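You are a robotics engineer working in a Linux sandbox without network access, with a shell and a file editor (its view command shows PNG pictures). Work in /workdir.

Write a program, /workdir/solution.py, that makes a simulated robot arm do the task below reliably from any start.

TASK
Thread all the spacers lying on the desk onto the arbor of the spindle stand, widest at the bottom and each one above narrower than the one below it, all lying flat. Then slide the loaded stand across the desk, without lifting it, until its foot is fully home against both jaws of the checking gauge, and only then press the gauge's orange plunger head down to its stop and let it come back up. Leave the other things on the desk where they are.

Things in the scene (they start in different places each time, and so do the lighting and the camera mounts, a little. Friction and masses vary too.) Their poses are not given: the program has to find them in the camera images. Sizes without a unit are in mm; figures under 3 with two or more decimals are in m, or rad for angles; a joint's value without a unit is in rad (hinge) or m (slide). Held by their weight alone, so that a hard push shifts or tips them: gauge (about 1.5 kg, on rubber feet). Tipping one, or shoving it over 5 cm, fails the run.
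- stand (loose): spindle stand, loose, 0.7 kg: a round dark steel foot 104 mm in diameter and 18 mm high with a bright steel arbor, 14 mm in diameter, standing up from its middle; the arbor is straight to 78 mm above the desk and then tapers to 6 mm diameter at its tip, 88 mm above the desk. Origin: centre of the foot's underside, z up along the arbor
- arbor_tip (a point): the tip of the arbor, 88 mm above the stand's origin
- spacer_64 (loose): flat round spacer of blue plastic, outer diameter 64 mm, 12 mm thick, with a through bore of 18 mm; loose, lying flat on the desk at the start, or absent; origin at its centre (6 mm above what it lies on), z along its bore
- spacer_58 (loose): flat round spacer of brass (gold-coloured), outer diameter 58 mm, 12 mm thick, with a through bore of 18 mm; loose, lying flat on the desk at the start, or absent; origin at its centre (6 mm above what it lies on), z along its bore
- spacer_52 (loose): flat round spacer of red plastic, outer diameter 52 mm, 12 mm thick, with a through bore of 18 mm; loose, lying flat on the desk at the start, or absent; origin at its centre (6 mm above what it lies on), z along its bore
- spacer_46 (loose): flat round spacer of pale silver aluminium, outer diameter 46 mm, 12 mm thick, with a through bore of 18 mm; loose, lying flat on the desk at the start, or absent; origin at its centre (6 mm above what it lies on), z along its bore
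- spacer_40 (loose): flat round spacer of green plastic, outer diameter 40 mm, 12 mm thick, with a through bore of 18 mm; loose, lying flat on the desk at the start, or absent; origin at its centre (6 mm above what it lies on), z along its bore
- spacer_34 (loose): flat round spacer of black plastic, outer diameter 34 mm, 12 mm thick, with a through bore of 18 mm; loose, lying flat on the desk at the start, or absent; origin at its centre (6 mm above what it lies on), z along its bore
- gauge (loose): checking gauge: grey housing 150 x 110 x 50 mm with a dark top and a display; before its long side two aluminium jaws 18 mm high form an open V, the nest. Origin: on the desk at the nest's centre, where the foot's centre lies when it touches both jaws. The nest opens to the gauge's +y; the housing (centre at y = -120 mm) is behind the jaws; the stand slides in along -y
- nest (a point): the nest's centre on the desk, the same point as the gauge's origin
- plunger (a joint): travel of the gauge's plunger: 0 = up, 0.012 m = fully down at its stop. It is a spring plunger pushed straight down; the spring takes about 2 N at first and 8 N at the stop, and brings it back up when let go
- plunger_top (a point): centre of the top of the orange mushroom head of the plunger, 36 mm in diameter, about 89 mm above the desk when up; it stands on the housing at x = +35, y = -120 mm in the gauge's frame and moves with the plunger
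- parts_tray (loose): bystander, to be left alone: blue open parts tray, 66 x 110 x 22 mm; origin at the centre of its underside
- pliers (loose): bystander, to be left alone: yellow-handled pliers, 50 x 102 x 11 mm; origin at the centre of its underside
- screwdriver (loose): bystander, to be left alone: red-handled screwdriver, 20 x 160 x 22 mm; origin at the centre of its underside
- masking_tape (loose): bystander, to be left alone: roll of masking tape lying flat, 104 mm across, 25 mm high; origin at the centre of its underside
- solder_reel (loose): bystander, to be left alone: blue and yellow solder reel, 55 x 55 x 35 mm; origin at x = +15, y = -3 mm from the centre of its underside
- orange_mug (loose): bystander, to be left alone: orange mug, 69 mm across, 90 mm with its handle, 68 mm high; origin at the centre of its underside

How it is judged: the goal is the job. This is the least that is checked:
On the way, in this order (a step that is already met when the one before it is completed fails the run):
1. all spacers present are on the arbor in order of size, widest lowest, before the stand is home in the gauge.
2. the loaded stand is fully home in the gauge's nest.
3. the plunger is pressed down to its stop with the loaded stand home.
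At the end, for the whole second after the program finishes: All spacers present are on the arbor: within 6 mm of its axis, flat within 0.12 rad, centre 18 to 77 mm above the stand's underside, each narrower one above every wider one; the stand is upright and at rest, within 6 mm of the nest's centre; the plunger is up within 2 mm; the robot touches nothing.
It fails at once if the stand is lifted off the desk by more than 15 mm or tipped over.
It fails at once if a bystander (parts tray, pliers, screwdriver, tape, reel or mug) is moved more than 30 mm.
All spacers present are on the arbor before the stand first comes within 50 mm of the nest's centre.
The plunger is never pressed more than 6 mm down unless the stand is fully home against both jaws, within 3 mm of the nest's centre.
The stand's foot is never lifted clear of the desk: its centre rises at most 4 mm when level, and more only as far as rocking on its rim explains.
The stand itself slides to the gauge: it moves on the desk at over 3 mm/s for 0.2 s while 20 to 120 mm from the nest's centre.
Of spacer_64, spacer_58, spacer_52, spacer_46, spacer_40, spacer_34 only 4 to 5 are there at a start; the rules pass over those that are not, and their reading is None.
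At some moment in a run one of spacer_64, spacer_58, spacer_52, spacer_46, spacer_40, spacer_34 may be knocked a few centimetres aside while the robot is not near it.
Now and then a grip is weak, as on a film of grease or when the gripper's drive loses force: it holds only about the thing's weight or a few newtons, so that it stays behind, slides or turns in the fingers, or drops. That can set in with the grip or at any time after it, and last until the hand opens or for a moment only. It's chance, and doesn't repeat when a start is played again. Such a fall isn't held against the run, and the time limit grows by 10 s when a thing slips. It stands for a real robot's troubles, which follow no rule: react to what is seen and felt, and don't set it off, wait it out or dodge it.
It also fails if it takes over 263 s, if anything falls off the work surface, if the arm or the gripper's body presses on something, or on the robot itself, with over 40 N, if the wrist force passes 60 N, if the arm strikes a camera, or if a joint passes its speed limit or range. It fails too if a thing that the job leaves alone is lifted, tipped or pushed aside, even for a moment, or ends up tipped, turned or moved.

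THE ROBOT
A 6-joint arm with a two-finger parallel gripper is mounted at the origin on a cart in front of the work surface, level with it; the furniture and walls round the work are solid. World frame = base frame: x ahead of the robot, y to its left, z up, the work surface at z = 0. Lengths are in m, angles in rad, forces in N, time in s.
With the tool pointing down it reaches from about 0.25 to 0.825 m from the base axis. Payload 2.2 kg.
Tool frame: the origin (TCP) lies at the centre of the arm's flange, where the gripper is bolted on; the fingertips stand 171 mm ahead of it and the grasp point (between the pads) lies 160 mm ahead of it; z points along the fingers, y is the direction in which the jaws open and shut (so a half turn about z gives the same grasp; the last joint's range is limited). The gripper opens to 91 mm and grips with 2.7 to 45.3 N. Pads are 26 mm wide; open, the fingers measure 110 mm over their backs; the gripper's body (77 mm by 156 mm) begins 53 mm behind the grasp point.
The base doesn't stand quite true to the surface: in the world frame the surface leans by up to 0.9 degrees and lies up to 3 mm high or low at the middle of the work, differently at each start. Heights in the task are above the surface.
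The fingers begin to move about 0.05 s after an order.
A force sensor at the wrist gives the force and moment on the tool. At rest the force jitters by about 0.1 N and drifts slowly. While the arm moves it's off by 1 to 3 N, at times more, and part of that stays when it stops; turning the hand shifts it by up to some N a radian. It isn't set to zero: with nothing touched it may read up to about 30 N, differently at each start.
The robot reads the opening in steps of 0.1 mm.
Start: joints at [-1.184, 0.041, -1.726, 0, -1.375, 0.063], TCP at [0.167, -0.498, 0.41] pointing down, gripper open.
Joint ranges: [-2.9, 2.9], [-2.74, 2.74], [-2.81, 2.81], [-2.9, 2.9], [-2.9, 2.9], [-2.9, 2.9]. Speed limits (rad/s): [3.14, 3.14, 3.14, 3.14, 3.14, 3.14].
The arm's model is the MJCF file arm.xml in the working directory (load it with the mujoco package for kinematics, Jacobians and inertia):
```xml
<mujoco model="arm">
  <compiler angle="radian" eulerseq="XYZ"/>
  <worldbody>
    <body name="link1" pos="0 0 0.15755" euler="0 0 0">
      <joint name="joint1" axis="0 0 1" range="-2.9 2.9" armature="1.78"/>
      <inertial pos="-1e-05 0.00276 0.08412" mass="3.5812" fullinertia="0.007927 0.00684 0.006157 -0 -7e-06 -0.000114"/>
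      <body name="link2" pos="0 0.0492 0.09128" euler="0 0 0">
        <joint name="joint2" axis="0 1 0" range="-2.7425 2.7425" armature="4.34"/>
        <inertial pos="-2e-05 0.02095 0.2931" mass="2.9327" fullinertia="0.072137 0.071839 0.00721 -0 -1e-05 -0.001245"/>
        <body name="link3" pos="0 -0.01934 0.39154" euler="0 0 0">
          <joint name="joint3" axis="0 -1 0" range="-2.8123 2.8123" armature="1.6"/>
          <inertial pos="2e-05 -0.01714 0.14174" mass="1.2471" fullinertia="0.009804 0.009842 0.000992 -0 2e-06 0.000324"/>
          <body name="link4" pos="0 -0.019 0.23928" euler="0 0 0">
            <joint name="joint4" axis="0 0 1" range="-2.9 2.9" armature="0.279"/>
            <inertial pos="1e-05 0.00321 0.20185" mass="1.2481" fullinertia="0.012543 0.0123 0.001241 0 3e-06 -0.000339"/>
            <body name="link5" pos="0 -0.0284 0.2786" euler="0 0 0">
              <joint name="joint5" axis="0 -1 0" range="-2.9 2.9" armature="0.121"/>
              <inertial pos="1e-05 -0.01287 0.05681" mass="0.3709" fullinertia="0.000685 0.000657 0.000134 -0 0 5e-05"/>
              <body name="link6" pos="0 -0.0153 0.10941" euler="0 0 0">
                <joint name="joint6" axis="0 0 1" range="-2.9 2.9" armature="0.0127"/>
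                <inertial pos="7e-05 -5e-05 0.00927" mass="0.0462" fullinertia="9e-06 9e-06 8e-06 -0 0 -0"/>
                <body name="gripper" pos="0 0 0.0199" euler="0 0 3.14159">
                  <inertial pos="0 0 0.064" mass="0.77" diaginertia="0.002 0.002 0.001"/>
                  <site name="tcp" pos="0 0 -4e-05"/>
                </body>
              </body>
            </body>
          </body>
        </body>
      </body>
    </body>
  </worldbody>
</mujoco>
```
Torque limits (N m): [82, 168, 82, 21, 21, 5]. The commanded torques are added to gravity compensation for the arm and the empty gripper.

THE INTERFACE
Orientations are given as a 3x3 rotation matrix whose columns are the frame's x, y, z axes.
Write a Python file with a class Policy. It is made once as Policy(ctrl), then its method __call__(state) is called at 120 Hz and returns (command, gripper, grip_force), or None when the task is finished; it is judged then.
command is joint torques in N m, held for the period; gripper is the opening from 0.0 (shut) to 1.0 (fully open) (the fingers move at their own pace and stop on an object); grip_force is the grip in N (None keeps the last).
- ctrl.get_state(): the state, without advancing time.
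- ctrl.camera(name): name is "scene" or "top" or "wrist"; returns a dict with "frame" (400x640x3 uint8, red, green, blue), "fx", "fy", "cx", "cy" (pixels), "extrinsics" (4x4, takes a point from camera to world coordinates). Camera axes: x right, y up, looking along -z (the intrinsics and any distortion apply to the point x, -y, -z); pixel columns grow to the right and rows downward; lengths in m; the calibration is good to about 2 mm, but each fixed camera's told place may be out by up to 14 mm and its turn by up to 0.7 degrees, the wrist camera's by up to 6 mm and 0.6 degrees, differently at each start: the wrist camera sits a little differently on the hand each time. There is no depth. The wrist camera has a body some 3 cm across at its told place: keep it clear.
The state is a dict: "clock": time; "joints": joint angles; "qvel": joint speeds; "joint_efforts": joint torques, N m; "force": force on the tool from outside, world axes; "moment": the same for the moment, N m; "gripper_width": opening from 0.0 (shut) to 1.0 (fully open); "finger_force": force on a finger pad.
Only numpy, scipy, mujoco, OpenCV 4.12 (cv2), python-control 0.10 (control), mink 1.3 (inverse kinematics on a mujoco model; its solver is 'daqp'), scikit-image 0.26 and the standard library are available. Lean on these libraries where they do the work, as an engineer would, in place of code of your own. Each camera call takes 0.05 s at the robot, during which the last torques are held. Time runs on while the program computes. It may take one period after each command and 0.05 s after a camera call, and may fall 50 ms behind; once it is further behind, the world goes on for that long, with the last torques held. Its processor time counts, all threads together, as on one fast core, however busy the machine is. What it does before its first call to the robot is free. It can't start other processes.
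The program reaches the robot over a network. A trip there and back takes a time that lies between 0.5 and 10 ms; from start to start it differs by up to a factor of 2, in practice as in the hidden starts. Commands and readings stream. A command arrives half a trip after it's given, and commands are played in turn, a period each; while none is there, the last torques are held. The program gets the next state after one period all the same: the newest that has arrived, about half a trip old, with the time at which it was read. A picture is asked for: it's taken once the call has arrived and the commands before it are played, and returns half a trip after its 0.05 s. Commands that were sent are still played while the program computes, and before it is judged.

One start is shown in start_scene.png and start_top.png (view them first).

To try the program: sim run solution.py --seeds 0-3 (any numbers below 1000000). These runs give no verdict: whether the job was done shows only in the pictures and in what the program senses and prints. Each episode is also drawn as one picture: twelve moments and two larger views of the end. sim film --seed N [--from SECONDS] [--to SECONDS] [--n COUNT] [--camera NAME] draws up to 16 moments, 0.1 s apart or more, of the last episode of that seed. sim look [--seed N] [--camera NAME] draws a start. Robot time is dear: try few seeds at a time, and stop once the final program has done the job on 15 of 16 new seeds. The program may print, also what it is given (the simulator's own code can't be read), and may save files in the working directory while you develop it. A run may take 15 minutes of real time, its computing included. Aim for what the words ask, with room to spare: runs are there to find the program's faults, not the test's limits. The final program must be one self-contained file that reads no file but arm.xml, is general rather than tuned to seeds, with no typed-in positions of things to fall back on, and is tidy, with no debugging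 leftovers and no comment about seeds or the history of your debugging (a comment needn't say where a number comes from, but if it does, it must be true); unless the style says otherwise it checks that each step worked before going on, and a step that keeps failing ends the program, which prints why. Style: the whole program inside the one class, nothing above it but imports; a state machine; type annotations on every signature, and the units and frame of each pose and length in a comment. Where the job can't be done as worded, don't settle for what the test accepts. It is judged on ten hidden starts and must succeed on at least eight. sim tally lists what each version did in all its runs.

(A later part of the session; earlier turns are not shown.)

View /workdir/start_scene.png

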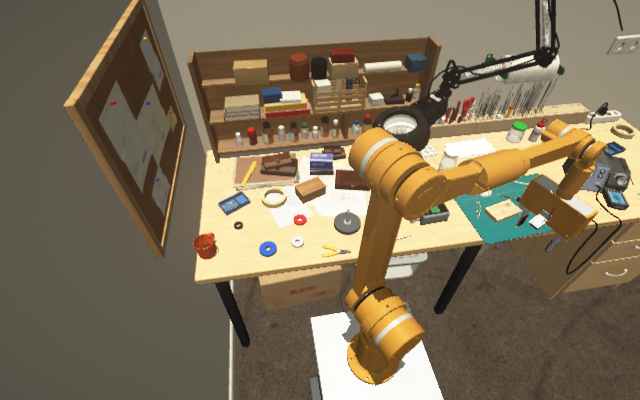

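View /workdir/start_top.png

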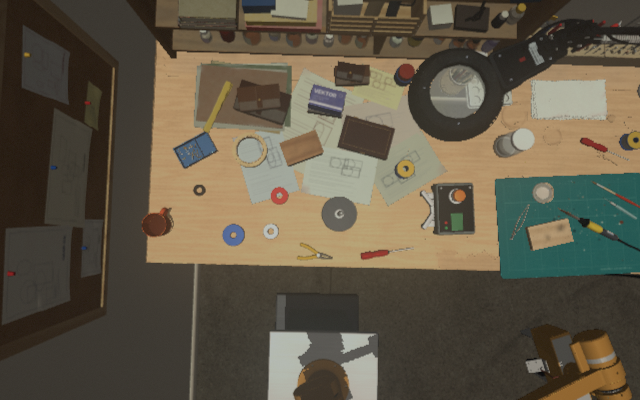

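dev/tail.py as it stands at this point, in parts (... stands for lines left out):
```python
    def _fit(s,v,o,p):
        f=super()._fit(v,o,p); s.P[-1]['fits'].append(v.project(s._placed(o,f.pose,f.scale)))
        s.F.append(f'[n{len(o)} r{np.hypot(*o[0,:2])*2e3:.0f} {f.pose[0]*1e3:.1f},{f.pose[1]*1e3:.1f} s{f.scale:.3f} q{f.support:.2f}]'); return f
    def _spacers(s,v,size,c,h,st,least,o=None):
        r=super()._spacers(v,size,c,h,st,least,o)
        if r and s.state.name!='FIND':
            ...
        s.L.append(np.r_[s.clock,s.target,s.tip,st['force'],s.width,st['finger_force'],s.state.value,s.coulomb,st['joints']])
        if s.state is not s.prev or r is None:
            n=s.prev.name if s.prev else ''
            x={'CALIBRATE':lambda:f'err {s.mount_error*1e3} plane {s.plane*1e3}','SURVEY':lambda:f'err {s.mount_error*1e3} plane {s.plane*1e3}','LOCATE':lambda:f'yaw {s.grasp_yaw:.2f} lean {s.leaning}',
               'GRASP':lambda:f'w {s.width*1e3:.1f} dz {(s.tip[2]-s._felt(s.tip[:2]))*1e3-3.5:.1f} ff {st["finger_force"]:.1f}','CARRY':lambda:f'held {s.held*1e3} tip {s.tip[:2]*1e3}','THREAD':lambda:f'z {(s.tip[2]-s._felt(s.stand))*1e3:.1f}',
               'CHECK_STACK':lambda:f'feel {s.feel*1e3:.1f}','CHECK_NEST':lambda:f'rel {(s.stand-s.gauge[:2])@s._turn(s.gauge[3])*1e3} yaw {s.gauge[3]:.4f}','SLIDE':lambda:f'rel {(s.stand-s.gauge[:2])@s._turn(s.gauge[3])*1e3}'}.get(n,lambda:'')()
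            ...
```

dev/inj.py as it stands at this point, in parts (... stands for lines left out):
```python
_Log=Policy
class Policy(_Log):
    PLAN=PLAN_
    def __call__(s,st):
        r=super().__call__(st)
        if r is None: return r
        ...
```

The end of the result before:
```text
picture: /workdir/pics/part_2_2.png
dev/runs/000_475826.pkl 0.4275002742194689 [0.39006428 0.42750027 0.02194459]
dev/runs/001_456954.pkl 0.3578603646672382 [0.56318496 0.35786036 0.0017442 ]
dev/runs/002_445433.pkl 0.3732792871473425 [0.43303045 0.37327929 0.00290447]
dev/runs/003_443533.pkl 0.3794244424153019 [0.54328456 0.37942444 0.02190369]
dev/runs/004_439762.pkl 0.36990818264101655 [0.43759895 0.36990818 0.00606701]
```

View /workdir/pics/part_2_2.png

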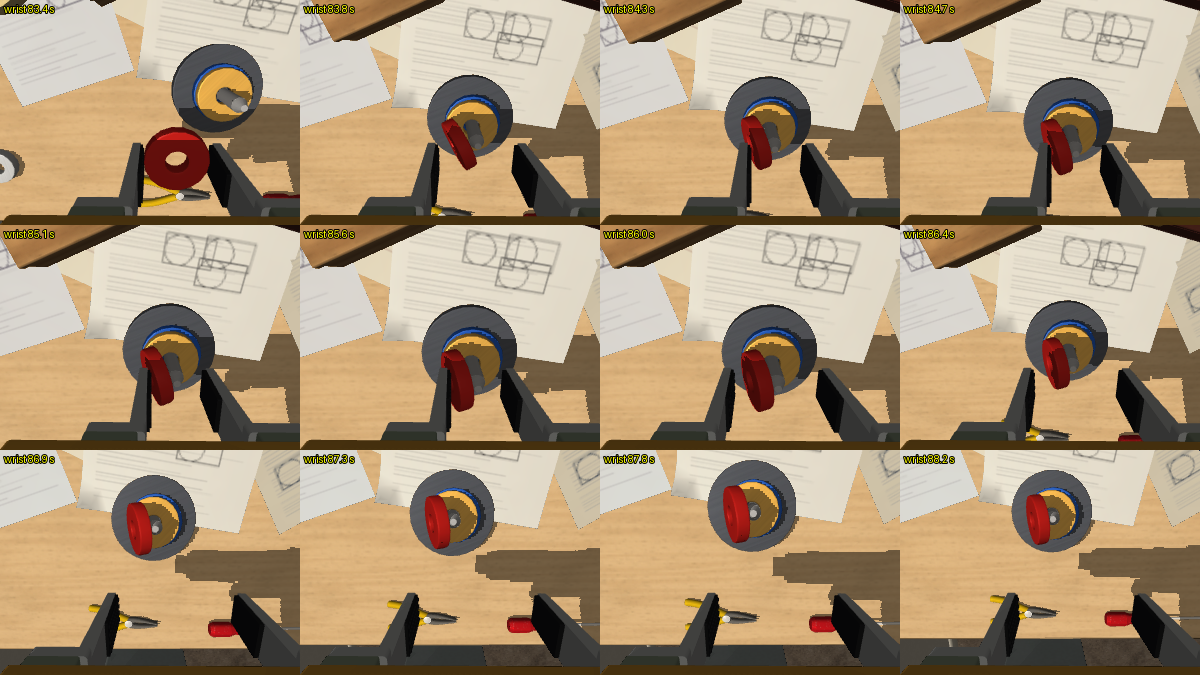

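```bash
cd /workdir; python - <<'E'
import pickle,cv2,numpy as np
L,P=pickle.load(open('dev/ex.pkl','rb'))
a=cv2.resize(P[0]['frame'][:,:200,::-1],None,fx=3,fy=3,interpolation=cv2.INTER_CUBIC); b=cv2.resize(P[1]['frame'][:,:260,::-1],None,fx=3,fy=3,interpolation=cv2.INTER_CUBIC)
cv2.imwrite('m.png',np.hstack([cv2.convertScaleAbs(a,alpha=1.8),b]))
E
sim film --seed 2 --from 96.6 --to 97 --n 4 --camera wrist
```

View /workdir/m.png

```text
picture: /workdir/pics/part_3_2.png
```

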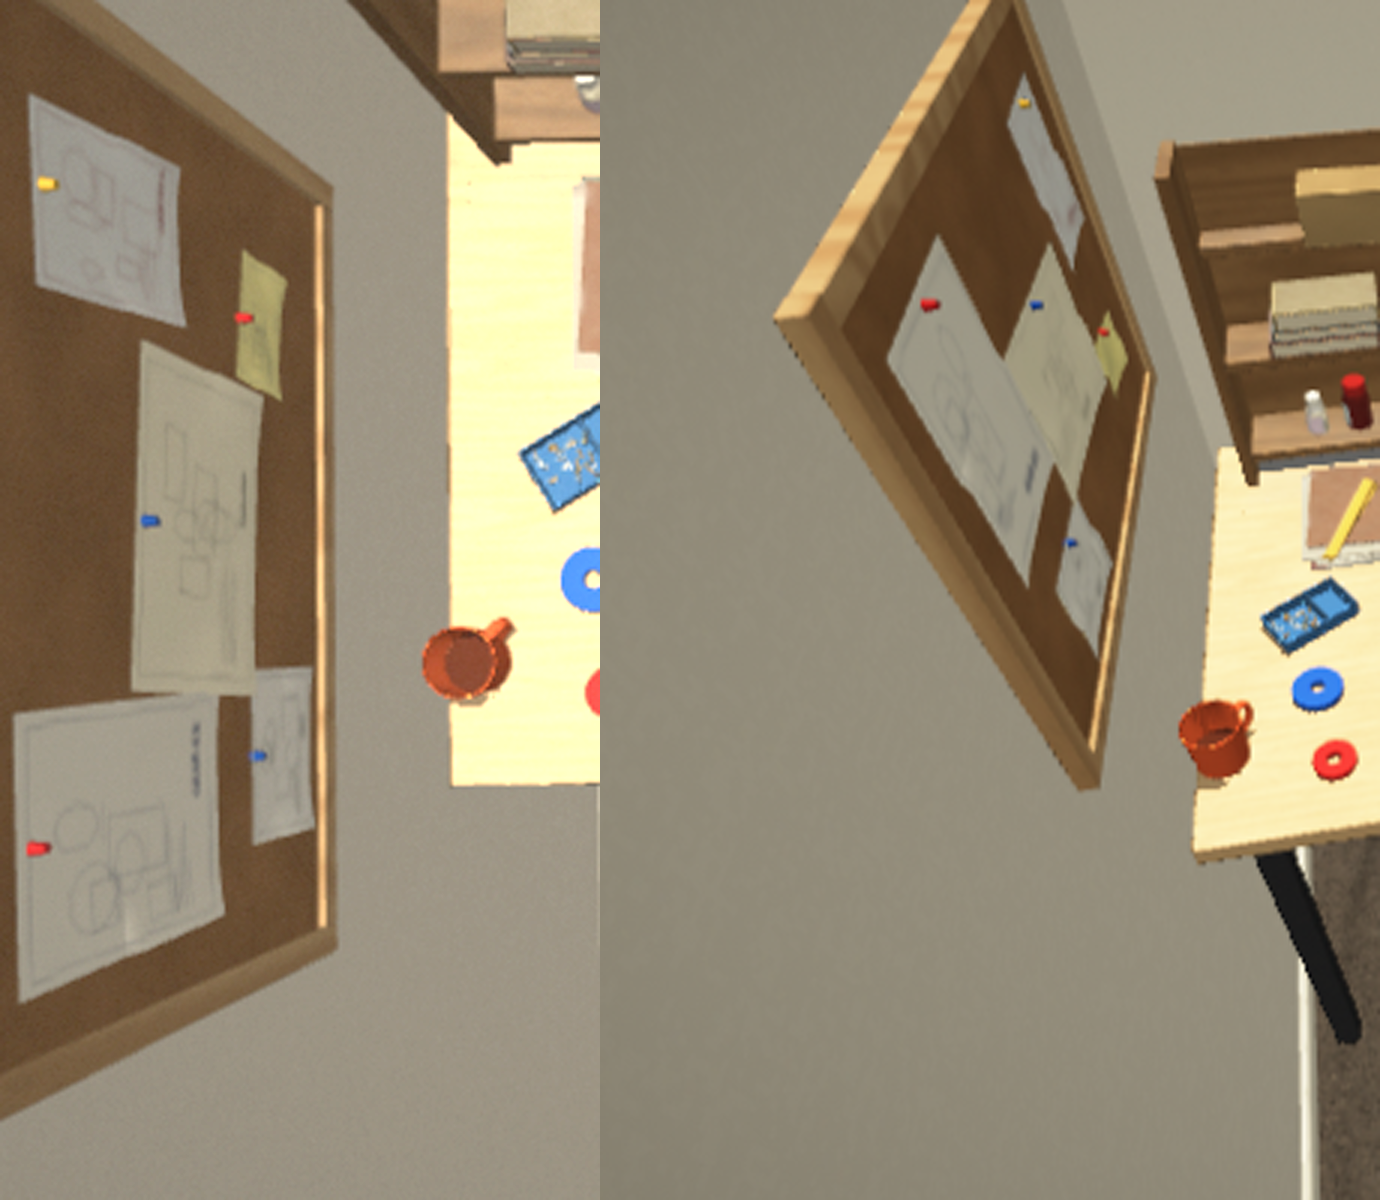

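```bash
cd /workdir; python - <<'E'
import pickle,numpy as np
L,P=pickle.load(open('dev/ex.pkl','rb'))
def ray(v,u,w): E=v['extrinsics']; return E[:3,3],E[:3,:3]@np.array([(u-v['cx'])/v['fx'],-(w-v['cy'])/v['fy'],-1])
for a,b in [((335,945),(1100,786)),((332,188),(1155,375)),((45,849),(937,304)),((157,521),(1042,305)),((54,184),(1029,103)),((466,668),(1219,733))]:
    o1,d1=ray(P[0],a[0]/3-.33,a[1]/3-.33);o2,d2=ray(P[1],(b[0]-600)/3-.33,b[1]/3-.33)
    t=np.linalg.lstsq(np.c_[d1,-d2],o2-o1,rcond=None)[0];print((o1+t[0]*d1).round(3),(o2+t[1]*d2).round(3))
E
```

View /workdir/pics/part_3_2.png

```text
[0.242 0.532 0.298] [0.242 0.517 0.292]
[0.826 0.529 0.294] [0.826 0.519 0.29 ]
[0.372 0.523 0.662] [0.373 0.511 0.654]
[0.547 0.523 0.555] [0.548 0.512 0.549]
[0.716 0.523 0.651] [0.717 0.512 0.644]
[0.447 0.502 0.079] [0.446 0.485 0.073]
```

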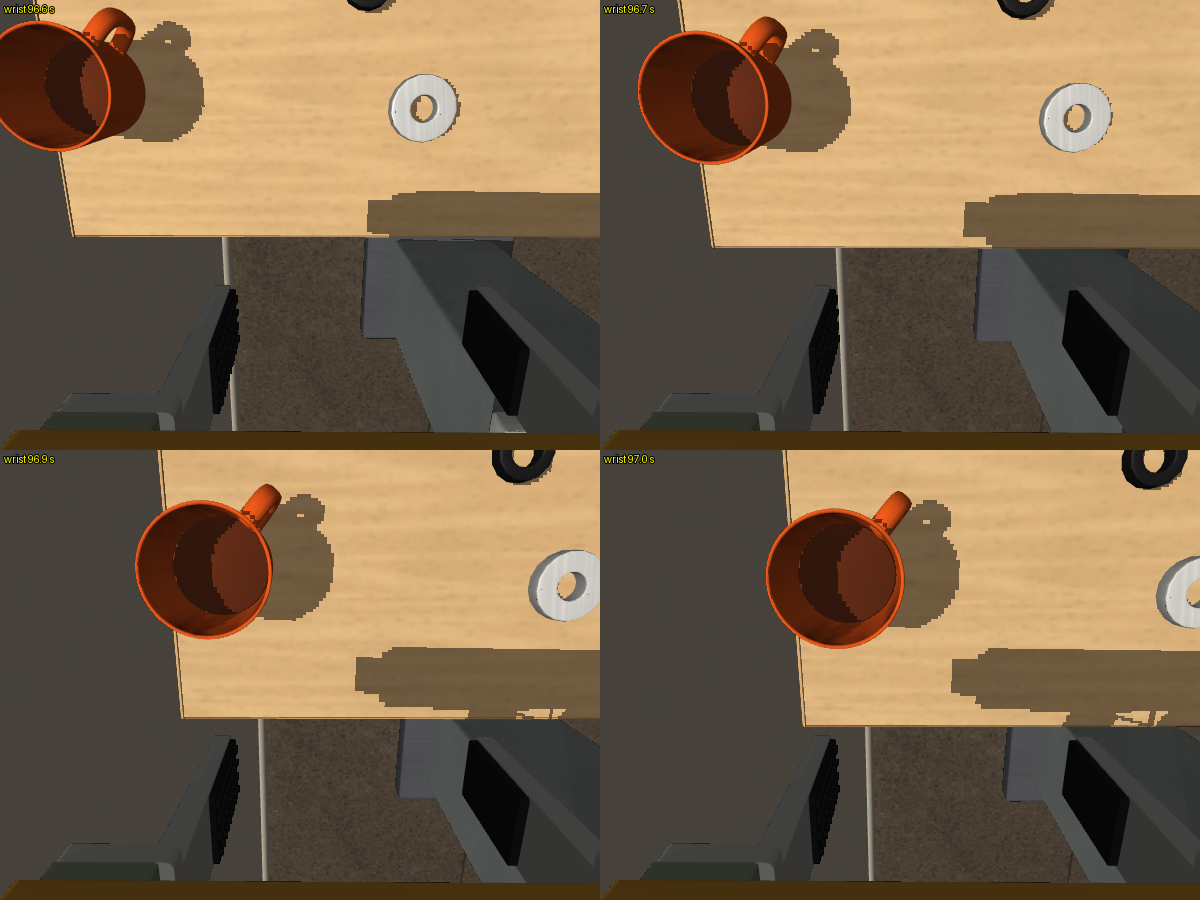

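```bash
cd /workdir; python - <<'E' && echo EDITED
import sys; sys.path.insert(0,'dev')
import ed
from ed import rep,save
def between(a,b,new):
    s=ed.s; assert s.count(a)==1 and s.count(b)==1,(a,b); ed.s=s[:s.index(a)]+new+s[s.index(b):]
rep("        GRASP = enum.auto()\n","        HUNT = enum.auto()\n        GRASP = enum.auto()\n        GRASP_ON_EDGE = enum.auto()\n")
rep("            self.State.GRASP: self._grasp,\n","            self.State.HUNT: self._hunt,\n            self.State.GRASP: self._grasp,\n            self.State.GRASP_ON_EDGE: self._grasp_on_edge,\n")
rep("    BRASS = 58\n","""    COLOURS = {  # hue and its leeway (degrees), least and most saturation, least and most value
        64: (222, 28, 0.3, 1, 0, 1), 58: (46, 24, 0.35, 1, 0, 1), 52: (355, 21, 0.35, 1, 0, 1),
        46: (0, 180, 0, 0.3, 0.2, 1), 40: (125, 40, 0.22, 1, 0, 1), 34: (0, 180, 0, 0.45, 0, 0.5)}
    BRASS = 58
""")
rep("    PALM = 0.064 ","    WRIST = 0.300          # fingertips to the wrist's centre\n    PALM = 0.064 ")
rep("    CRUISE = 0.115 ","    FENCE = 0.40           # largest y of the wrist's centre: keeps it off the left wall's pin board\n    MOST_TILT = 0.35       # of a grasp that reaches past the fence\n    CRUISE = 0.115 ")
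rep("    GRIP_HEIGHT = 0.0035   # fingertips above the underside of a held spacer","    GRIP_HEIGHT = 0.0035   # fingertips above the desk as they close on a spacer")
rep("        self.speed = np.zeros(5)         #","        self.parking = self.target.copy()  # hand pose that is out of the top camera's way\n        self.speed = np.zeros(5)         #")
rep("        self.hints: list","""        self.first_view: Policy.View | None = None  # the top camera's, before anything was moved
        self.top_error = np.zeros(2)                # m, to add to the xy that the top camera gives
        self.hints: list""")
rep("# xy (m) where each last lay flat on the desk","# xy (m) where each lay at first: free once it is up")
rep("        self.grasp_yaw = 0.0\n","        self.attitude = np.zeros(2)                 # yaw and tilt (rad) of the grasp\n")
rep("        self.held = np.zeros(2)                     # m, spacer's centre from the fingertips, world axes",
    "        self.held = np.zeros(3)                     # m, fingertips to spacer's underside, world axes")
between("    def _find(","    def _calibrate(",'''    def _find(self) -> Step:
        """Rough places of everything, from the top camera."""
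        view = self.first_view = yield from self._picture("top")
        centre, half = view.pose[:2, 3], self.TOP_FIELD
        stands = [pose for score, pose in self._peaks(view, self.foot_outline, centre, half, 0.003)
                  if score > 0.65 and self._is_foot(view, pose)]
        score, self.gauge = self._match_turned(view, self.gauge_outline, centre, half, 0.004,
                                               np.radians(np.arange(-180, 180, 6)))
        if not stands or score < 0.5:
            return self._retry("the top camera does not show the stand and the gauge", self.State.FIND)
        self.stand = stands[0][:2]
        rim = self._circle(self.MUG_RADIUS, self.MUG_HEIGHT, 0, 64)
        mugs = [pose for score, pose in self._peaks(view, rim, centre, half, 0.003)
                if score > 0.55 and self._is_mug(view, pose)]
        self.mug = mugs[0][:2] if mugs else None

        found = {size: self._spacers(view, size, centre, half, 0.002) for size in self.SPACERS}
        # From this far the solder reel passes for the brass spacer, so that counts only near others.
        brass = found.pop(self.BRASS)
        others = [pose[:2] for peaks in found.values() for _, pose in peaks[:1]]
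        if not others:
            return self._retry("the top camera shows no spacers", self.State.FIND)
        self.hints = others + [pose[:2] for _, pose in brass
                               if np.linalg.norm(pose[:2] - np.median(others, axis=0)) < 0.3]
        self.loose = {size: pose[:2] for size, peaks in found.items() for score, pose in peaks[:1]
                      if score > self.SURE_SCORE}
        view = yield from self._picture("wrist")
        self.mount = self.axes.T @ (view.told[:3, 3] - self.tip) + [0, 0, self.TIP]
        return self.State.CALIBRATE

''')
rep("    FAINT_EDGE = 0.04      # step in log colour that counts as half an edge\n    TRIES = 5\n","""    TRIES = 5

    # Vision.
    TOP_FIELD = 0.55       # m, half the side of the square that the top camera searches
    FAINT_EDGE = 0.04      # step in log colour that counts as half an edge
    LEAST_SCORE = 0.63     # of a spacer's outline
    SURE_SCORE = 0.82
""")
ed.s=ed.s.replace("        top_error = self.stand - rough","        self.top_error = self.stand - rough").replace("+= top_error","+= self.top_error").replace("+ top_error","+ self.top_error")
rep("for pose in self._spacers(view, size, centre, 0.28, 0.0015, 0.62)[:1]:","for _, pose in self._spacers(view, size, centre, 0.28, 0.0015)[:1]:")
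between("    def _locate(","    def _dropped(",'''    def _locate(self) -> Step:
        """Measures the widest loose spacer from straight above, and chooses how to take it."""
        view = yield from self._look_closely(self.loose[self.size])
        pose = self._spot(view, self.loose[self.size], 0.08, 0.001)
        if pose is None:
            return self._retry(f"spacer {self.size} is not where it was expected", self.State.HUNT)
        moved = np.linalg.norm(pose[:2] - self.loose[self.size])
        self.loose[self.size] = pose[:2]
        if moved > 0.012:
            return self._retry(f"spacer {self.size} has moved", self.State.LOCATE)
        fit = self._fit(view, self._ring(self.size), self._on_desk(pose[:2]))
        on_foot = np.linalg.norm(pose[:2] - self.stand) < self.FOOT_RADIUS + self.radius - 0.003
        self.leaning = on_foot or fit.support < 0.6 or bool(self.blocked_yaws and fit.scale > 1.02)
        if not self.leaning:
            self.loose[self.size] = fit.pose[:2]
        for size in set(self.loose) - {self.size}:  # a neighbour may have been knocked up against it
            for _, other in self._spacers(view, size, pose[:2], 0.12, 0.001)[:1]:
                self.loose[size] = other[:2]
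        self.attitude = self._roomiest_attitude(view)
        return self.State.GRASP

    def _hunt(self) -> Step:
        """Looks for a lost spacer from higher up, then by what has changed in the top camera's picture."""
        view = yield from self._look(self.loose[self.size] + [0.06, 0], 0.44, 0)
        pose = self._spot(view, self.loose[self.size], 0.2, 0.0015)
        if pose is None:
            over_stand = np.r_[self.stand, self.parking[2], 0, 0]
            for goal in (over_stand, self.parking):
                yield from self._travel(goal)
            place = self._newcomer((yield from self._picture("top")))
            yield from self._travel(over_stand)
            if place is None:
                return self._retry(f"spacer {self.size} is not to be seen", self.State.CHECK_STACK)
            self.loose[self.size] = place
            view = yield from self._look_closely(place)
            pose = self._spot(view, place, 0.08, 0.001)
        if pose is None:
            return self.State.GRASP_ON_EDGE
        self.loose[self.size] = pose[:2]
        return self.State.LOCATE

    def _grasp(self) -> Step:
        """Feels for the desk with a finger each side of the spacer, backs off a little, and grips."""
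        place, (yaw, tilt) = self.loose[self.size], self.attitude
        corner = self.PAD_HALF * abs(np.sin(tilt))  # m, of the tilted pads, below the fingertips
        level = self._felt(place) + corner          # m, of the fingertips when the pads meet the desk
        doubt = 0.005 if self.touches else 0.010    # m, in that level
        self.opening = 2 * (self.radius + self.FINGER_GAP)
        yield from self._travel(np.r_[place, level + (0.08 if self.leaning else 0.033), yaw, tilt])
        touched = yield from self._lower(level + 0.7 * doubt, 0.022)
        if not touched:
            touched = yield from self._lower(level - 0.008, 0.008)
        if not touched or (self.tip[2] > level + doubt and not self.leaning):
            self.blocked_yaws.append(yaw)
            return self._retry(f"the fingers did not meet the desk at spacer {self.size}", self.State.LOCATE)
        touch = self.tip - [0, 0, corner]
        yield from self._move_z(self.tip[2] + (0.0015 if self.leaning else max(0.0015, self.GRIP_HEIGHT - corner)))
        if not (yield from self._grip()):
            self.blocked_yaws.append(yaw)
            return self._retry(f"the grip missed spacer {self.size}", self.State.LOCATE)
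        if self.leaning:
            return self.State.SET_DOWN
        self.touches.append(touch)
        pads = self._turn(yaw)[:, 0]  # along the pads; across them the fingers centre it
        self.held = np.r_[pads * ((place - self.tip[:2]) @ pads), touch[2] - self.tip[2]]
        return self.State.CARRY

    def _grasp_on_edge(self) -> Step:
        """Takes a spacer that stands like a wheel by its rim, and leans it so that it will fall flat."""
        place = self.loose[self.size]
        view = yield from self._look_closely(place)
        off_axis = np.linalg.norm(place - self.stand)
        base = 0.0 if off_axis > self.FOOT_RADIUS else self.FOOT_HEIGHT  # m, height of what it stands on
        if off_axis < self.radius + 0.006:
            base += self.stacked * self.THICKNESS
        score, pose = self._match_turned(view, self._wheel(base), place, self.radius + 0.02, 0.001,
                                         np.radians(np.arange(-90, 90, 6)))
        tread = self._colour(view, pose, 0.003, base + 2 * self.radius)
        if score < 0.45 or not self._coloured(self.size, tread):
            return self._retry(f"spacer {self.size} cannot be made out", self.State.CHECK_STACK)
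        hub = self._felt(place) + base + self.radius  # m
        self.opening = 2 * (self.radius + self.FINGER_GAP)
        yield from self._travel(np.r_[pose[:2], hub + self.radius + 0.01, pose[3], 0])
        yield from self._lower(hub - 0.008, 0.022)
        if not (yield from self._grip()):
            return self._retry(f"the grip missed spacer {self.size}", self.State.LOCATE)
        yield from self._move_z(self._felt(place) + self.CRUISE + self.radius)
        yield from self._move(np.r_[self.clearing[self.size], self.target[2], 0, -0.55], 0.2)
        return self.State.SET_DOWN

    def _carry(self) -> Step:
        """Takes the spacer to the stand's side, and sees there that it still sits as it was taken."""
        away = self.target[:2] - self.stand
        beside = self.stand + away * min(1, (self.FOOT_RADIUS + self.radius + 0.02) / np.linalg.norm(away))
        height = self._felt(beside) + self.CARRY_HEIGHT
        for goal in (np.r_[self.target[:2], height], np.r_[beside, height]):
            yield from self._move(np.r_[goal, self.target[3:]], 0.2)
            if not self._holding():
                return self._dropped()
        view = yield from self._picture("wrist")
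        view.rows = view.rgb.shape[0]
        self._adjust()
        expected, ring = self.tip + self.held - [0, 0, self.feel], self._ring(self.size)
        fit = self._fit(view, ring, self._peaks(view, ring, expected[:2], 0.05, 0.0005, expected[2])[0][1])
        yield
        if not self._holding():
            return self._dropped()
        if fit.support < 0.45 or np.linalg.norm(fit.pose[:2] - expected[:2]) > 0.003:
            return self._retry(f"spacer {self.size} has shifted in the fingers", self.State.SET_DOWN)
        return self.State.THREAD

''')
between("    def _set_down(","    def _check_stack(",'''    def _set_down(self) -> Step:
        """Lays a badly held spacer on a clear part of the desk, to take it afresh."""
        place = self.clearing[self.size]
        desk = self._felt(place)
        if np.linalg.norm(self.target[:2] - place) > 0.01:
            over_stand = np.linalg.norm(self.target[:2] - self.stand) < self.FOOT_RADIUS + self.radius
            yield from self._move_z(desk + (self.CRUISE if over_stand else self.CARRY_HEIGHT + 0.01))
            yield from self._move(np.r_[place, self.target[2:]], 0.2)
        if not self._holding():
            return self._dropped()
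        yield from self._move_z(desk + self.CARRY_HEIGHT)
        yield from self._lower(desk + 0.002, 0.02)
        yield from self._let_go()
        self.loose[self.size] = self.tip[:2].copy()
        self.blocked_yaws.clear()
        return self._retry(f"spacer {self.size} had to be laid down", self.State.LOCATE)

    def _thread(self) -> Step:
        """Lowers the spacer over the arbor to just above the stack, and lets go."""
        desk = self._felt(self.stand)
        arbor = self.stand - self.plane[1:] * self.ARBOR_HEIGHT / 2  # xy (m), halfway up
        # Heights (m) of the fingertips: as the spacer meets the arbor's tip, and as they let go.
        meeting = desk + self.ARBOR_HEIGHT - self.held[2]
        stack = self.FOOT_HEIGHT + self.stacked * self.THICKNESS
        release = desk + max(stack - self.held[2] + 0.002, self.ARBOR_HEIGHT - self.PALM + 0.004)
        yield from self._move_z(meeting + 0.012)
        if not self._holding():
            return self._dropped()
        yield from self._move(np.r_[arbor - self.held[:2], self.target[2:]], 0.2)
        if not self._holding():
            return self.State.CHECK_STACK
        if (yield from self._lower(meeting - 0.014, 0.02, 6.0)):
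            yield from self._move_z(self.tip[2] + 0.002)
            wedged = yield from self._creep(np.r_[self.target[:2], meeting + 0.012, self.target[3:]], 0.012)
            if not wedged:  # else it would lift the stand, and is better let go
                return self._retry(f"spacer {self.size} caught on the arbor's tip", self.State.SET_DOWN)
        elif self._holding():
            yield from self._lower(release, 0.035, 6.0)
        yield from self._let_go()
        return self.State.CHECK_STACK

''')
rep("self._creep(pushing(-0.005), 0.004, self.CONTACT, distance > 0.008)","self._creep(pushing(-0.005), 0.004, sliding=distance > 0.008)")
rep("speed: float, limit: float, sliding","speed: float, limit: float = CONTACT, sliding")
rep('''    def _free_yaw(self, view: View) -> float:
        """The yaw of grasp that leaves the fingers and the gripper's body the most room."""
        place = self.loose[self.size]
''','''    def _fence(self, yaw: float, tilt: float) -> float:
        """Largest y (m) of the fingertips in an attitude (rad)."""
        return self.FENCE + self.WRIST * np.sin(tilt) * np.sin(yaw)

    def _roomiest_attitude(self, view: View) -> np.ndarray:
        """Yaw and tilt (rad) of the grasp that leaves the fingers and the gripper's body the most room."""
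        place = self.loose[self.size]
''')
rep('''        def cost(yaw: float) -> float:
            turn = self._turn(yaw)
''','''        def cost(attitude: np.ndarray) -> float:
            yaw, tilt = attitude
            turn = self._turn(yaw)
''')
rep("total = 0.05 * abs(yaw) + 0.1","total = 0.05 * abs(yaw) + 2 * abs(tilt) + 0.1")
rep('''        return float(min(np.radians(np.arange(-90, 91, 10)), key=cost))
''','''        attitudes = [np.array([yaw, tilt * np.sign(yaw)]) for yaw in np.radians(np.arange(-90, 91, 10))
                     for tilt in (np.linspace(0, self.MOST_TILT, 8) if place[1] > self.FENCE else [0])]
        allowed = [attitude for attitude in attitudes if place[1] <= self._fence(*attitude)]
        if not allowed:
            raise self.Failure(f"spacer {self.size} lies too near the wall")
        return min(allowed, key=cost)
''')
rep('''    def _gauge_outline(''','''    def _wheel(self, base: float) -> np.ndarray:
        """Outline from above of the spacer in turn, standing on edge on a base (m high), its axis along x."""
        half = self.THICKNESS / 2
        sides = [[side * half, y * self.radius, base + self.radius * (1 + round(4 * np.sqrt(1 - y * y)) / 4),
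                  side, 0, 0] for side in (-1, 1) for y in np.linspace(-0.9, 0.9, 30)]
        ends = [[x * half, end * self.radius, base + self.radius, 0, end, 0]
                for end in (-1, 1) for x in np.linspace(-0.8, 0.8, 10)]
        return np.array(sides + ends)

    def _gauge_outline(''')
between("    def _has_colour(","    def _is_foot(",'''    def _coloured(self, size: int, colours: np.ndarray) -> np.ndarray:
        """Which of some 8-bit colours could be this spacer's."""
        hue, saturation, value = np.moveaxis(self._hsv(colours), -1, 0)
        middle, leeway, palest, deepest, darkest, lightest = self.COLOURS[size]
        return ((np.abs((hue - middle + 180) % 360 - 180) <= leeway) & (palest <= saturation)
                & (saturation <= deepest) & (darkest <= value) & (value <= lightest))

    def _has_colour(self, view: View, size: int, pose: np.ndarray) -> bool:
        face = self._colour(view, pose, (size / 2000 + self.BORE_RADIUS) / 2, self.THICKNESS)
        return bool(self._coloured(size, face))

''')
between("    def _spacers(","    def _fit(",'''    def _spacers(self, view: View, size: int, centre: np.ndarray, half: float, step: float,
                 outline: np.ndarray | None = None) -> list[tuple[float, np.ndarray]]:
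        """Scores and poses within reach that have this spacer's shape and colour, the best first."""
        outline = self._ring(size) if outline is None else outline
        housing = self.gauge[:2] + self._turn(self.gauge[3]) @ [0, self.PLUNGER[1]]
        # Discs (xy, radius; m) whose round things are no loose spacers.
        taken = [(self.stand, 0.012), (housing, 0.08)] + ([] if self.mug is None else [(self.mug, 0.04)])
        found = []
        for score, pose in self._peaks(view, outline, centre, half, step):
            pose[2] += outline[0, 2] - self.THICKNESS
            if (score > self.LEAST_SCORE and 0.25 < np.linalg.norm(pose[:2]) < 0.75
                    and all(np.linalg.norm(pose[:2] - xy) > radius for xy, radius in taken)
                    and self._has_colour(view, size, pose)
                    and not (size == self.BRASS and self._is_reel(view, pose))):
                found.append((score, pose))
        return found

    def _spot(self, view: View, centre: np.ndarray, half: float, step: float) -> np.ndarray | None:
        """Pose of the spacer in turn, lying flat or else propped up on something; None if not seen."""
        found = self._spacers(view, self.size, centre, half, step)
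        if not found:
            ring = self._ring(self.size)
            axes = [np.zeros(2)] + [self._turn(yaw)[:, 0] for yaw in np.radians(np.arange(0, 180, 30))]
            for rise in (0.010, 0.022, 0.034):  # m, of its middle
                for axis in axes:               # along which its slant foreshortens it
                    propped = ring + [0, 0, rise, 0, 0, 0]
                    propped[:, :2] -= 0.12 * np.outer(ring[:, :2] @ axis, axis)
                    found += self._spacers(view, self.size, centre, half, step, propped)
        return max(found, key=lambda peak: peak[0])[1] if found else None

    def _newcomer(self, view: View) -> np.ndarray | None:
        """xy (m) of the largest patch in the spacer's colour that the first top picture lacks."""
        ticks = np.arange(-self.TOP_FIELD, self.TOP_FIELD, 0.002)
        places = np.stack(np.meshgrid(ticks, ticks), axis=-1) + view.pose[:2, 3]
        pixels = view.project(np.dstack([places, np.full(places.shape[:2], self.THICKNESS)]))
        places += self.top_error
        change = view.log - self.first_view.log
        change = self._sample(change - np.median(change, axis=(0, 1)), pixels)
        mask = (np.abs(change).max(2) > 0.18) & self._coloured(self.size, self._sample(view.rgb, pixels))
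        mask &= view.sees(pixels) & (np.abs(np.linalg.norm(places, axis=2) - 0.53) < 0.2)
        for place in self.hints + [xy for size, xy in self.loose.items() if size != self.size]:
            mask &= np.linalg.norm(places - place, axis=2) > 0.04  # where the others are or were
        mask = cv2.morphologyEx(mask.astype(np.uint8), cv2.MORPH_OPEN, np.ones((3, 3), np.uint8))
        count, labels, stats, _ = cv2.connectedComponentsWithStats(mask)
        if count < 2:
            return None
        return places[labels == 1 + stats[1:, cv2.CC_STAT_AREA].argmax()].mean(0)

''')
rep('''        yield from self._travel(np.r_[tip, yaw, tilt], self.STROKE)
        return (yield from self._picture("wrist"))
''','''        tip[1] = min(tip[1], self._fence(yaw, tilt))
        yield from self._travel(np.r_[tip, yaw, tilt], self.STROKE)
        return (yield from self._picture("wrist"))

    def _look_closely(self, place: np.ndarray) -> Step:
        """A picture of a spacer at xy (m) from straight above."""
        return (yield from self._look(place + [0.01, 0], 0.27, 0))
''')
rep('''        """One period of following the target, on the watch for collisions."""
''','''        """One period of following the target, inside the fence and on the watch for collisions."""
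        if self.target[1] > self._fence(*self.target[3:]):
            self.target[1], self.speed[1], self.acceleration[1] = self._fence(*self.target[3:]), 0, 0
''')
rep('''    def _let_go(''','''    def _grip(self) -> Step:
        """Closes on the spacer and tells whether it is held; if not, opens again."""
        self.last_held = self.tip[:2].copy()
        yield from self._set_fingers(2 * self.radius - self.SQUEEZE)
        if self._holding():
            return True
        yield from self._let_go()
        return False

    def _let_go(''')
save()
s=open('dev/tail.py').read()
a=s.index("    def _spacers"); b=s.index("    def __call__")
s=s[:a]+'''    def _spacers(s,v,size,c,h,st,o=None):
        r=super()._spacers(v,size,c,h,st,o)
        if r and s.state.name!='FIND' and o is None: s.F.append(f'<{size}:{r[0][0]:.2f}>')
        return r
    def _match_turned(s,*a):
        r=super()._match_turned(*a); s.F.append(f'(m{r[0]:.2f})'); return r
    def _newcomer(s,v):
        r=super()._newcomer(v); s.F.append(f'new {r}'); return r
'''+s[b:]
s=s.replace("yaw {s.grasp_yaw:.2f}","att {s.attitude}")
open('dev/tail.py','w').write(s)
E
python -c "import solution" && (echo "PLAN_={2:(.05,.09),3:(.06,.09)}"; cat dev/inj.py) > dev/i1.py && time dev/go.sh 2,5,1 1 dev/i1.py | cut -c1-190 | grep -v -e CALIB -e ' FIND'
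```

```text
EDITED
seed 2: ran (152.82 s, 1.64 s of it while the program computed)
  peaks (forces smoothed over 0.04 s; joint_speed as a share of its limit): {'wrist_N': 15.02, 'joint_speed': 0.74}
  printed:
    0.0  
    14.7 SURVEY err [-2.5881  3.1124  1.9345 -0.4039 -0.6228  4.7437] plane [-5.3026  5.7304  6.561 ] <64:0.94> [n96 r64 537.5,359.9 s0.990 q1.00] <58:0.88> [n96 r58 545.2,150.3 s0.990 q1.00
    15.9 LOCATE att [0. 0.] lean False <64:0.98> [n96 r64 538.1,358.2 s0.986 q1.00] <34:0.96>
    20.0 GRASP w 61.9 dz 2.8 ff 30.0
    23.2 CARRY held [ 0.474   0.     -3.0239] tip [542.1873  90.1173] [n96 r64 542.2,90.5 s0.983 q0.70]
    28.4 THREAD z 27.6
    29.8 CHECK_STACK feel 2.6 [n96 r104 543.8,-13.6 s0.990 q0.97] [n64 r64 544.0,-14.9 s0.986 q1.00]
    30.9 LOCATE att [0. 0.] lean False <58:0.91> [n96 r58 545.2,150.4 s0.982 q0.99]
    35.2 GRASP w 56.7 dz -0.9 ff 30.0
    36.5 CARRY held [ 0.4892  0.     -3.087 ] tip [544.6827  87.3311] [n96 r58 544.7,87.6 s0.985 q0.73]
    41.4 THREAD z 34.6
    42.8 CHECK_STACK feel 2.2 [n96 r104 543.9,-13.6 s0.991 q0.97] [n64 r58 543.5,-13.8 s0.991 q1.00]
    44.0 LOCATE att [0. 0.] lean False <52:0.98> [n96 r52 433.3,154.7 s0.980 q1.00] <46:0.63>
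    48.2 GRASP w 51.2 dz 0.0 ff 30.0
    49.9 CARRY held [ 0.504   0.     -3.1061] tip [490.1003  68.3218] [n96 r52 490.0,68.4 s0.978 q0.69]
    INJECT 50.8 d=0.049 z=0.103
    53.4 THREAD z 76.9
    54.6 s: spacer 52 is not on the arbor; trying again
    54.6 CHECK_STACK feel 2.3 [n96 r104 543.9,-13.6 s0.991 q0.98] [n64 r52 544.4,-13.3 s1.049 q1.00]
    55.1 s: spacer 52 is not where it was expected; trying again
    55.1 LOCATE att [0. 0.] lean False
    56.2 HUNT  <52:0.95>
    57.5 LOCATE att [-0.5236 -0.    ] lean False <52:0.98> [n96 r52 508.7,82.3 s0.979 q1.00]
    62.0 GRASP w 50.2 dz -0.5 ff 30.0
    63.0 CARRY held [ 0.2727 -0.1574 -3.1322] tip [510.2097  78.9124] [n96 r52 510.1,79.1 s0.980 q0.67]
    67.6 THREAD z 46.7
    68.8 CHECK_STACK feel 2.3 [n96 r104 543.9,-13.6 s0.991 q1.00] [n64 r52 543.8,-13.9 s0.978 q1.00]
    70.4 LOCATE att [0. 0.] lean False <46:0.93> [n96 r46 437.9,265.1 s0.976 q0.99]
    74.6 GRASP w 44.7 dz -0.4 ff 30.0
    77.2 CARRY held [ 0.5432  0.     -3.0551] tip [510.2349  75.2372] [n96 r46 510.1,75.3 s0.979 q0.71]
    INJECT 78.1 d=0.060 z=0.103
    78.6 THREAD z 103.1
    79.6 s: spacer 46 is not on the arbor; trying again
    79.6 CHECK_STACK feel 2.3 [n96 r104 543.9,-13.6 s0.991 q0.98] [n64 r46 544.6,-14.4 s1.050 q0.97]
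    80.3 s: spacer 46 is not where it was expected; trying again
    80.3 LOCATE att [0. 0.] lean False
    81.4 HUNT  <46:0.94>
    82.8 LOCATE att [0. 0.] lean False <46:0.91> [n96 r46 503.5,149.6 s0.976 q0.99]
    87.1 GRASP w 44.2 dz -0.4 ff 30.0
    88.5 CARRY held [ 0.4854  0.     -3.1552] tip [521.3126  78.8465] [n96 r46 521.5,79.0 s0.978 q0.71]
    92.7 THREAD z 58.8
    93.9 CHECK_STACK feel 2.3 [n96 r104 543.8,-13.6 s0.992 q0.99] [n64 r46 544.0,-14.1 s0.991 q1.00]
    95.5 s: spacer 34 has moved; trying again
    96.2 LOCATE att [0. 0.] lean False <34:0.96> <34:0.97> [n96 r34 516.9,306.7 s0.972 q1.00]
    100.4 GRASP w 32.0 dz -0.4 ff 30.0
    103.3 CARRY held [ 0.3292  0.     -3.1433] tip [536.3598  74.9534] [n96 r34 536.6,75.3 s0.983 q0.78]
    107.1 THREAD z 70.6
    108.3 CHECK_STACK feel 2.3 [n96 r104 543.9,-13.6 s0.991 q0.98] [n64 r34 543.7,-13.8 s0.971 q1.00]
    109.9 CHECK_NEST rel [ -1.485 263.756] yaw -0.1630 (m0.95) [n362 r365 502.5,-274.2 s0.991 q0.95]
    122.7 SLIDE rel [-0.7596 45.2399]
    125.5 CHECK_NEST rel [-0.4843 46.3509] yaw -0.1617 (m0.96) [n362 r365 502.3,-274.1 s0.991 q0.97] [n96 r104 509.3,-228.3 s0.994 q0.95]
    135.4 SLIDE rel [ 0.4991 -0.1027]
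    138.1 CHECK_NEST rel [0.4023 1.5836] yaw -0.1619 (m0.96) [n362 r365 502.3,-274.0 s0.992 q0.96] [n96 r104 503.0,-272.5 s0.994 q0.92] [n64 r36 518.0,-396.0 s0.958 q0.98]
    148.2 PRESS 
    Done: 5 spacers threaded, stand home, plunger pressed and up.
    151.3 CHECK_PLUNGER  [n362 r365 502.3,-274.0 s0.992 q0.96] [n96 r104 503.0,-272.6 s0.995 q0.93] [n64 r36 517.9,-396.0 s0.958 q0.98]
    151.5 DONE 
    dev/runs/006_448135.pkl [1.1549 1.4453 1.1626 1.0685 1.0475 1.0166]
seed 5: ran (154.77 s, 1.74 s of it while the program computed)
  peaks (forces smoothed over 0.04 s; joint_speed as a share of its limit): {'wrist_N': 16.2, 'joint_speed': 0.76}
  printed:
    0.0  
    14.9 SURVEY err [-1.8716 -5.0188  1.0295 -1.2514  1.196   7.1605] plane [-9.2972  8.3803  9.323 ] <64:0.67> [n96 r64 436.6,274.4 s0.987 q0.69] <58:0.89> [n96 r58 554.7,271.5 s1.001 q0.96
    16.5 LOCATE att [0. 0.] lean False <64:0.97> [n96 r64 438.2,274.1 s0.994 q1.00] <40:0.93>
    20.3 GRASP w 62.3 dz 5.6 ff 30.0
    22.9 CARRY held [ 0.2304  0.     -3.1988] tip [475.4552  71.3267] [n96 r64 474.4,70.3 s0.997 q0.71]
    28.1 THREAD z 27.5
    29.5 CHECK_STACK feel 5.2 [n96 r104 494.9,-30.9 s0.997 q0.96] [n64 r64 494.2,-30.6 s0.993 q1.00]
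    31.5 LOCATE att [0. 0.] lean False <58:0.92> [n96 r58 555.4,270.9 s0.997 q0.98] <34:0.97>
    35.8 GRASP w 56.3 dz -1.1 ff 30.0
    38.4 CARRY held [ 0.3505  0.     -3.0867] tip [514.6875  68.1702] [n96 r58 513.9,67.2 s0.998 q0.72]
    43.4 THREAD z 34.6
    44.8 CHECK_STACK feel 4.8 [n96 r104 494.9,-30.9 s0.997 q0.96] [n64 r58 495.0,-31.3 s0.994 q1.00]
    46.9 LOCATE att [-1.2217 -0.    ] lean False <40:0.96> [n96 r40 437.0,369.7 s0.985 q1.00]
    51.8 GRASP w 39.0 dz -0.6 ff 30.0
    55.4 CARRY held [ 0.0121 -0.0333 -2.9188] tip [481.5495  60.1796] [n96 r40 480.0,61.1 s0.993 q0.70]
    INJECT 56.4 d=0.049 z=0.103
    59.0 THREAD z 76.7
    60.1 s: spacer 40 is not on the arbor; trying again
    60.1 CHECK_STACK feel 4.8 [n96 r104 494.8,-31.0 s0.997 q1.00] [n64 r40 494.1,-31.2 s1.002 q0.19]
    61.7 s: spacer 40 is not where it was expected; trying again
    61.7 LOCATE att [-1.2217 -0.    ] lean False
    62.8 HUNT  <40:0.91>
    64.2 LOCATE att [0. 0.] lean False <40:0.95> [n96 r40 420.7,75.1 s0.979 q1.00]
    68.5 GRASP w 38.5 dz -0.6 ff 30.0
    69.6 CARRY held [ 0.0098  0.     -3.4504] tip [442.4417  44.6037] [n96 r40 441.1,43.6 s0.985 q0.64]
    74.1 THREAD z 47.0
    75.4 CHECK_STACK feel 4.6 [n96 r104 495.0,-30.9 s0.999 q1.00] [n64 r40 494.7,-31.8 s0.978 q1.00]
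    77.5 s: spacer 34 has moved; trying again
    78.2 LOCATE att [0. 0.] lean False <34:0.98> <34:0.97> [n96 r34 579.1,316.2 s0.978 q1.00]
    82.5 GRASP w 32.0 dz -0.7 ff 30.0
    85.7 CARRY held [ 0.3714  0.     -2.9819] tip [515.768   55.8095] [n96 r34 514.7,54.7 s0.969 q0.63]
    INJECT 86.5 d=0.060 z=0.102
    87.0 THREAD z 103.0
    88.1 s: spacer 34 is not on the arbor; trying again
    88.1 CHECK_STACK feel 4.6 [n96 r104 494.9,-30.9 s0.999 q0.97] [n64 r34 495.3,-32.7 s1.092 q1.00]
    88.8 s: spacer 34 is not where it was expected; trying again
    88.8 LOCATE att [0. 0.] lean False
    89.9 HUNT  <34:0.97>
    91.1 LOCATE att [0.6981 0.    ] lean False <34:0.97> [n96 r34 519.1,73.7 s0.977 q1.00]
    95.7 GRASP w 32.9 dz -0.6 ff 30.0
    96.7 CARRY held [ 0.2157  0.181  -3.1478] tip [515.0372  56.3061] [n96 r34 515.2,55.0 s0.967 q0.64]
    100.9 THREAD z 58.7
    102.1 CHECK_STACK feel 4.5 [n96 r104 495.0,-30.8 s0.998 q1.00] [n64 r34 494.4,-31.1 s1.018 q0.80]
    103.4 CHECK_NEST rel [-51.5766 208.8377] yaw -0.0804 (m0.95) [n362 r365 529.6,-243.1 s0.996 q0.88]
    114.5 SLIDE rel [-0.3758 44.8596]
    117.0 CHECK_NEST rel [-0.78   46.9825] yaw -0.0799 (m0.97) [n362 r365 529.6,-243.1 s0.996 q0.90] [n96 r104 532.5,-196.2 s0.998 q1.00]
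    127.0 SLIDE rel [ 0.7136 -0.4908]
    129.7 CHECK_NEST rel [0.4153 1.8199] yaw -0.0800 (m0.97) [n362 r365 529.6,-243.1 s0.996 q0.90] [n96 r104 530.1,-241.4 s0.998 q0.92]
    137.2 SLIDE rel [ 0.1506 -0.3193]
    140.0 CHECK_NEST rel [0.4387 1.7043] yaw -0.0801 (m0.97) [n362 r365 529.6,-243.2 s0.996 q0.91] [n96 r104 530.2,-241.5 s0.999 q0.92] [n64 r36 555.1,-364.3 s0.958 q1.00]
    150.1 PRESS 
    Done: 4 spacers threaded, stand home, plunger pressed and up.
    153.3 CHECK_PLUNGER  [n362 r365 529.6,-243.1 s0.996 q0.89] [n96 r104 530.1,-241.3 s0.998 q0.94] [n64 r36 555.1,-364.3 s0.959 q0.97]
    153.5 DONE 
    dev/runs/005_439762.pkl [1.098  1.4665 1.0993 1.0744 1.0463 1.0119]
seed 1: ran (159.94 s, 1.6 s of it while the program computed)
  peaks (forces smoothed over 0.04 s; joint_speed as a share of its limit): {'wrist_N': 15.56, 'joint_speed': 0.74}
  printed:
    0.0  
    14.6 SURVEY err [ 3.7608  1.144  -0.2205  3.8798  0.6166 -2.5287] plane [  6.5065 -19.1788  -2.9543] <64:0.96> [n96 r64 540.6,382.5 s1.015 q0.68] <58:0.68> [n96 r58 440.8,136.1 s1.016 q0
    15.9 LOCATE att [-0.3491 -0.    ] lean False <64:0.97> [n96 r64 539.9,384.1 s0.995 q1.00]
    19.9 GRASP w 63.6 dz 4.6 ff 30.0
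    23.5 CARRY held [ 0.0282 -0.0103 -3.1314] tip [523.3822  75.1408] [n96 r64 523.2,74.9 s0.979 q0.76]
    28.7 THREAD z 27.6
    30.2 CHECK_STACK feel 4.1 [n96 r104 518.1,-28.9 s1.000 q1.00] [n64 r64 518.3,-28.9 s0.995 q1.00]
    31.6 LOCATE att [0. 0.] lean False <58:0.93> [n96 r58 441.5,135.9 s1.002 q0.91]
    35.8 GRASP w 56.1 dz -0.9 ff 30.0
    37.3 CARRY held [ 0.15    0.     -3.2624] tip [475.4792  62.8219] [n96 r58 474.2,62.1 s1.000 q0.73]
    42.2 THREAD z 34.8
    43.6 CHECK_STACK feel 3.7 [n96 r104 518.2,-28.9 s1.002 q1.00] [n64 r58 518.8,-29.1 s0.995 q1.00]
    46.1 s: spacer 52 has moved; trying again
    47.2 LOCATE att [0.6981 0.15  ] lean False <52:0.84> <52:0.98> [n96 r52 389.6,426.6 s0.986 q1.00]
    51.9 GRASP w 50.1 dz -1.7 ff 30.0
    56.2 CARRY held [ 0.4635  0.3889 -2.4488] tip [491.5921  65.3727] [n96 r52 491.9,64.4 s0.993 q0.79]
    INJECT 57.1 d=0.049 z=0.103
    59.7 THREAD z 76.2
    60.9 s: spacer 52 is not on the arbor; trying again
    60.9 CHECK_STACK feel 3.9 [n96 r104 518.1,-28.7 s1.002 q0.97] [n64 r52 519.6,-28.2 s1.052 q1.00]
    62.4 s: spacer 52 is not where it was expected; trying again
    62.4 LOCATE att [0.6981 0.15  ] lean False
    63.6 HUNT  <52:0.98>
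    65.1 LOCATE att [-1.2217 -0.    ] lean False <52:0.97> [n96 r52 523.2,61.5 s0.990 q0.99]
    70.0 GRASP w 50.0 dz 0.1 ff 30.0
    70.6 CARRY held [ 0.0975 -0.2679 -3.2612] tip [523.1244  61.7701] [n96 r52 521.8,62.6 s0.992 q0.81]
    75.2 THREAD z 46.8
    76.4 CHECK_STACK feel 4.1 [n96 r104 518.0,-28.9 s0.999 q1.00] [n64 r52 518.0,-28.5 s0.995 q0.95]
    78.2 LOCATE att [0. 0.] lean False <40:0.96> [n96 r40 435.0,268.6 s0.990 q0.99]
    82.5 GRASP w 39.0 dz -0.6 ff 30.0
    85.2 CARRY held [ 0.4425  0.     -3.0036] tip [493.6273  59.8442] [n96 r40 492.3,58.9 s0.990 q0.72]
    INJECT 86.1 d=0.059 z=0.104
    86.6 THREAD z 103.0
    87.7 s: spacer 40 is not on the arbor; trying again
    87.7 CHECK_STACK feel 4.1 [n96 r104 518.1,-28.9 s1.000 q1.00] [n64 r40 516.5,-28.4 s1.038 q0.41]
    88.7 s: spacer 40 is not where it was expected; trying again
    88.7 LOCATE att [0. 0.] lean False
    89.8 HUNT  <40:0.98>
    91.3 LOCATE att [-1.0472 -0.    ] lean False <40:0.96> [n96 r40 502.7,57.8 s0.992 q0.90]
    96.1 GRASP w 38.5 dz -0.4 ff 30.0
    96.8 CARRY held [ 0.1665 -0.2883 -3.0864] tip [502.7738  58.0502] [n96 r40 501.5,58.5 s0.985 q0.72]
    100.9 THREAD z 58.6
    102.2 CHECK_STACK feel 4.1 [n96 r104 518.0,-28.9 s0.999 q1.00] [n64 r40 518.3,-29.0 s0.986 q1.00]
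    103.9 LOCATE att [0. 0.] lean False <34:0.97> [n96 r34 564.0,266.8 s0.984 q0.99]
    108.1 GRASP w 32.0 dz -0.7 ff 30.0
    110.8 CARRY held [ 0.3375  0.     -3.0662] tip [531.6347  58.991 ] [n96 r34 530.5,58.2 s0.978 q0.78]
    114.6 THREAD z 70.4
    115.8 CHECK_STACK feel 4.0 [n96 r104 518.1,-28.9 s1.000 q1.00] [n64 r34 518.0,-28.8 s1.011 q0.81]
    117.2 CHECK_NEST rel [ 39.8751 200.8929] yaw 0.1834 (m0.97) [n362 r365 515.6,-233.7 s1.004 q0.93]
    128.7 SLIDE rel [-0.2359 45.3578]
    131.7 CHECK_NEST rel [ 0.3527 47.39  ] yaw 0.1836 (m0.97) [n362 r365 515.5,-233.6 s1.004 q0.95] [n96 r104 507.2,-187.0 s0.999 q1.00]
    141.9 SLIDE rel [ 0.2343 -1.2221]
    144.7 CHECK_NEST rel [0.2036 1.1887] yaw 0.1841 (m0.96) [n362 r365 515.5,-233.7 s1.004 q0.95] [n96 r104 515.5,-232.5 s0.998 q0.91] [n64 r36 572.4,-343.9 s0.965 q0.98]
    155.1 PRESS 
    Done: 5 spacers threaded, stand home, plunger pressed and up.
    158.4 CHECK_PLUNGER  [n362 r365 515.5,-233.8 s1.003 q0.97] [n96 r104 515.4,-232.4 s0.997 q0.90] [n64 r36 572.4,-343.9 s0.966 q0.98]
    158.6 DONE 
    dev/runs/007_475826.pkl [1.1876 1.4548 1.1266 0.9216 1.0524 0.9399]
seed 1 drawn, picture: /workdir/pics/film_11_1.png
seed 2 drawn, picture: /workdir/pics/film_11_2.png
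seed 5 drawn, picture: /workdir/pics/film_11_5.png
3 run

real	4m6.957s
user	0m0.046s
sys	0m0.009s
```

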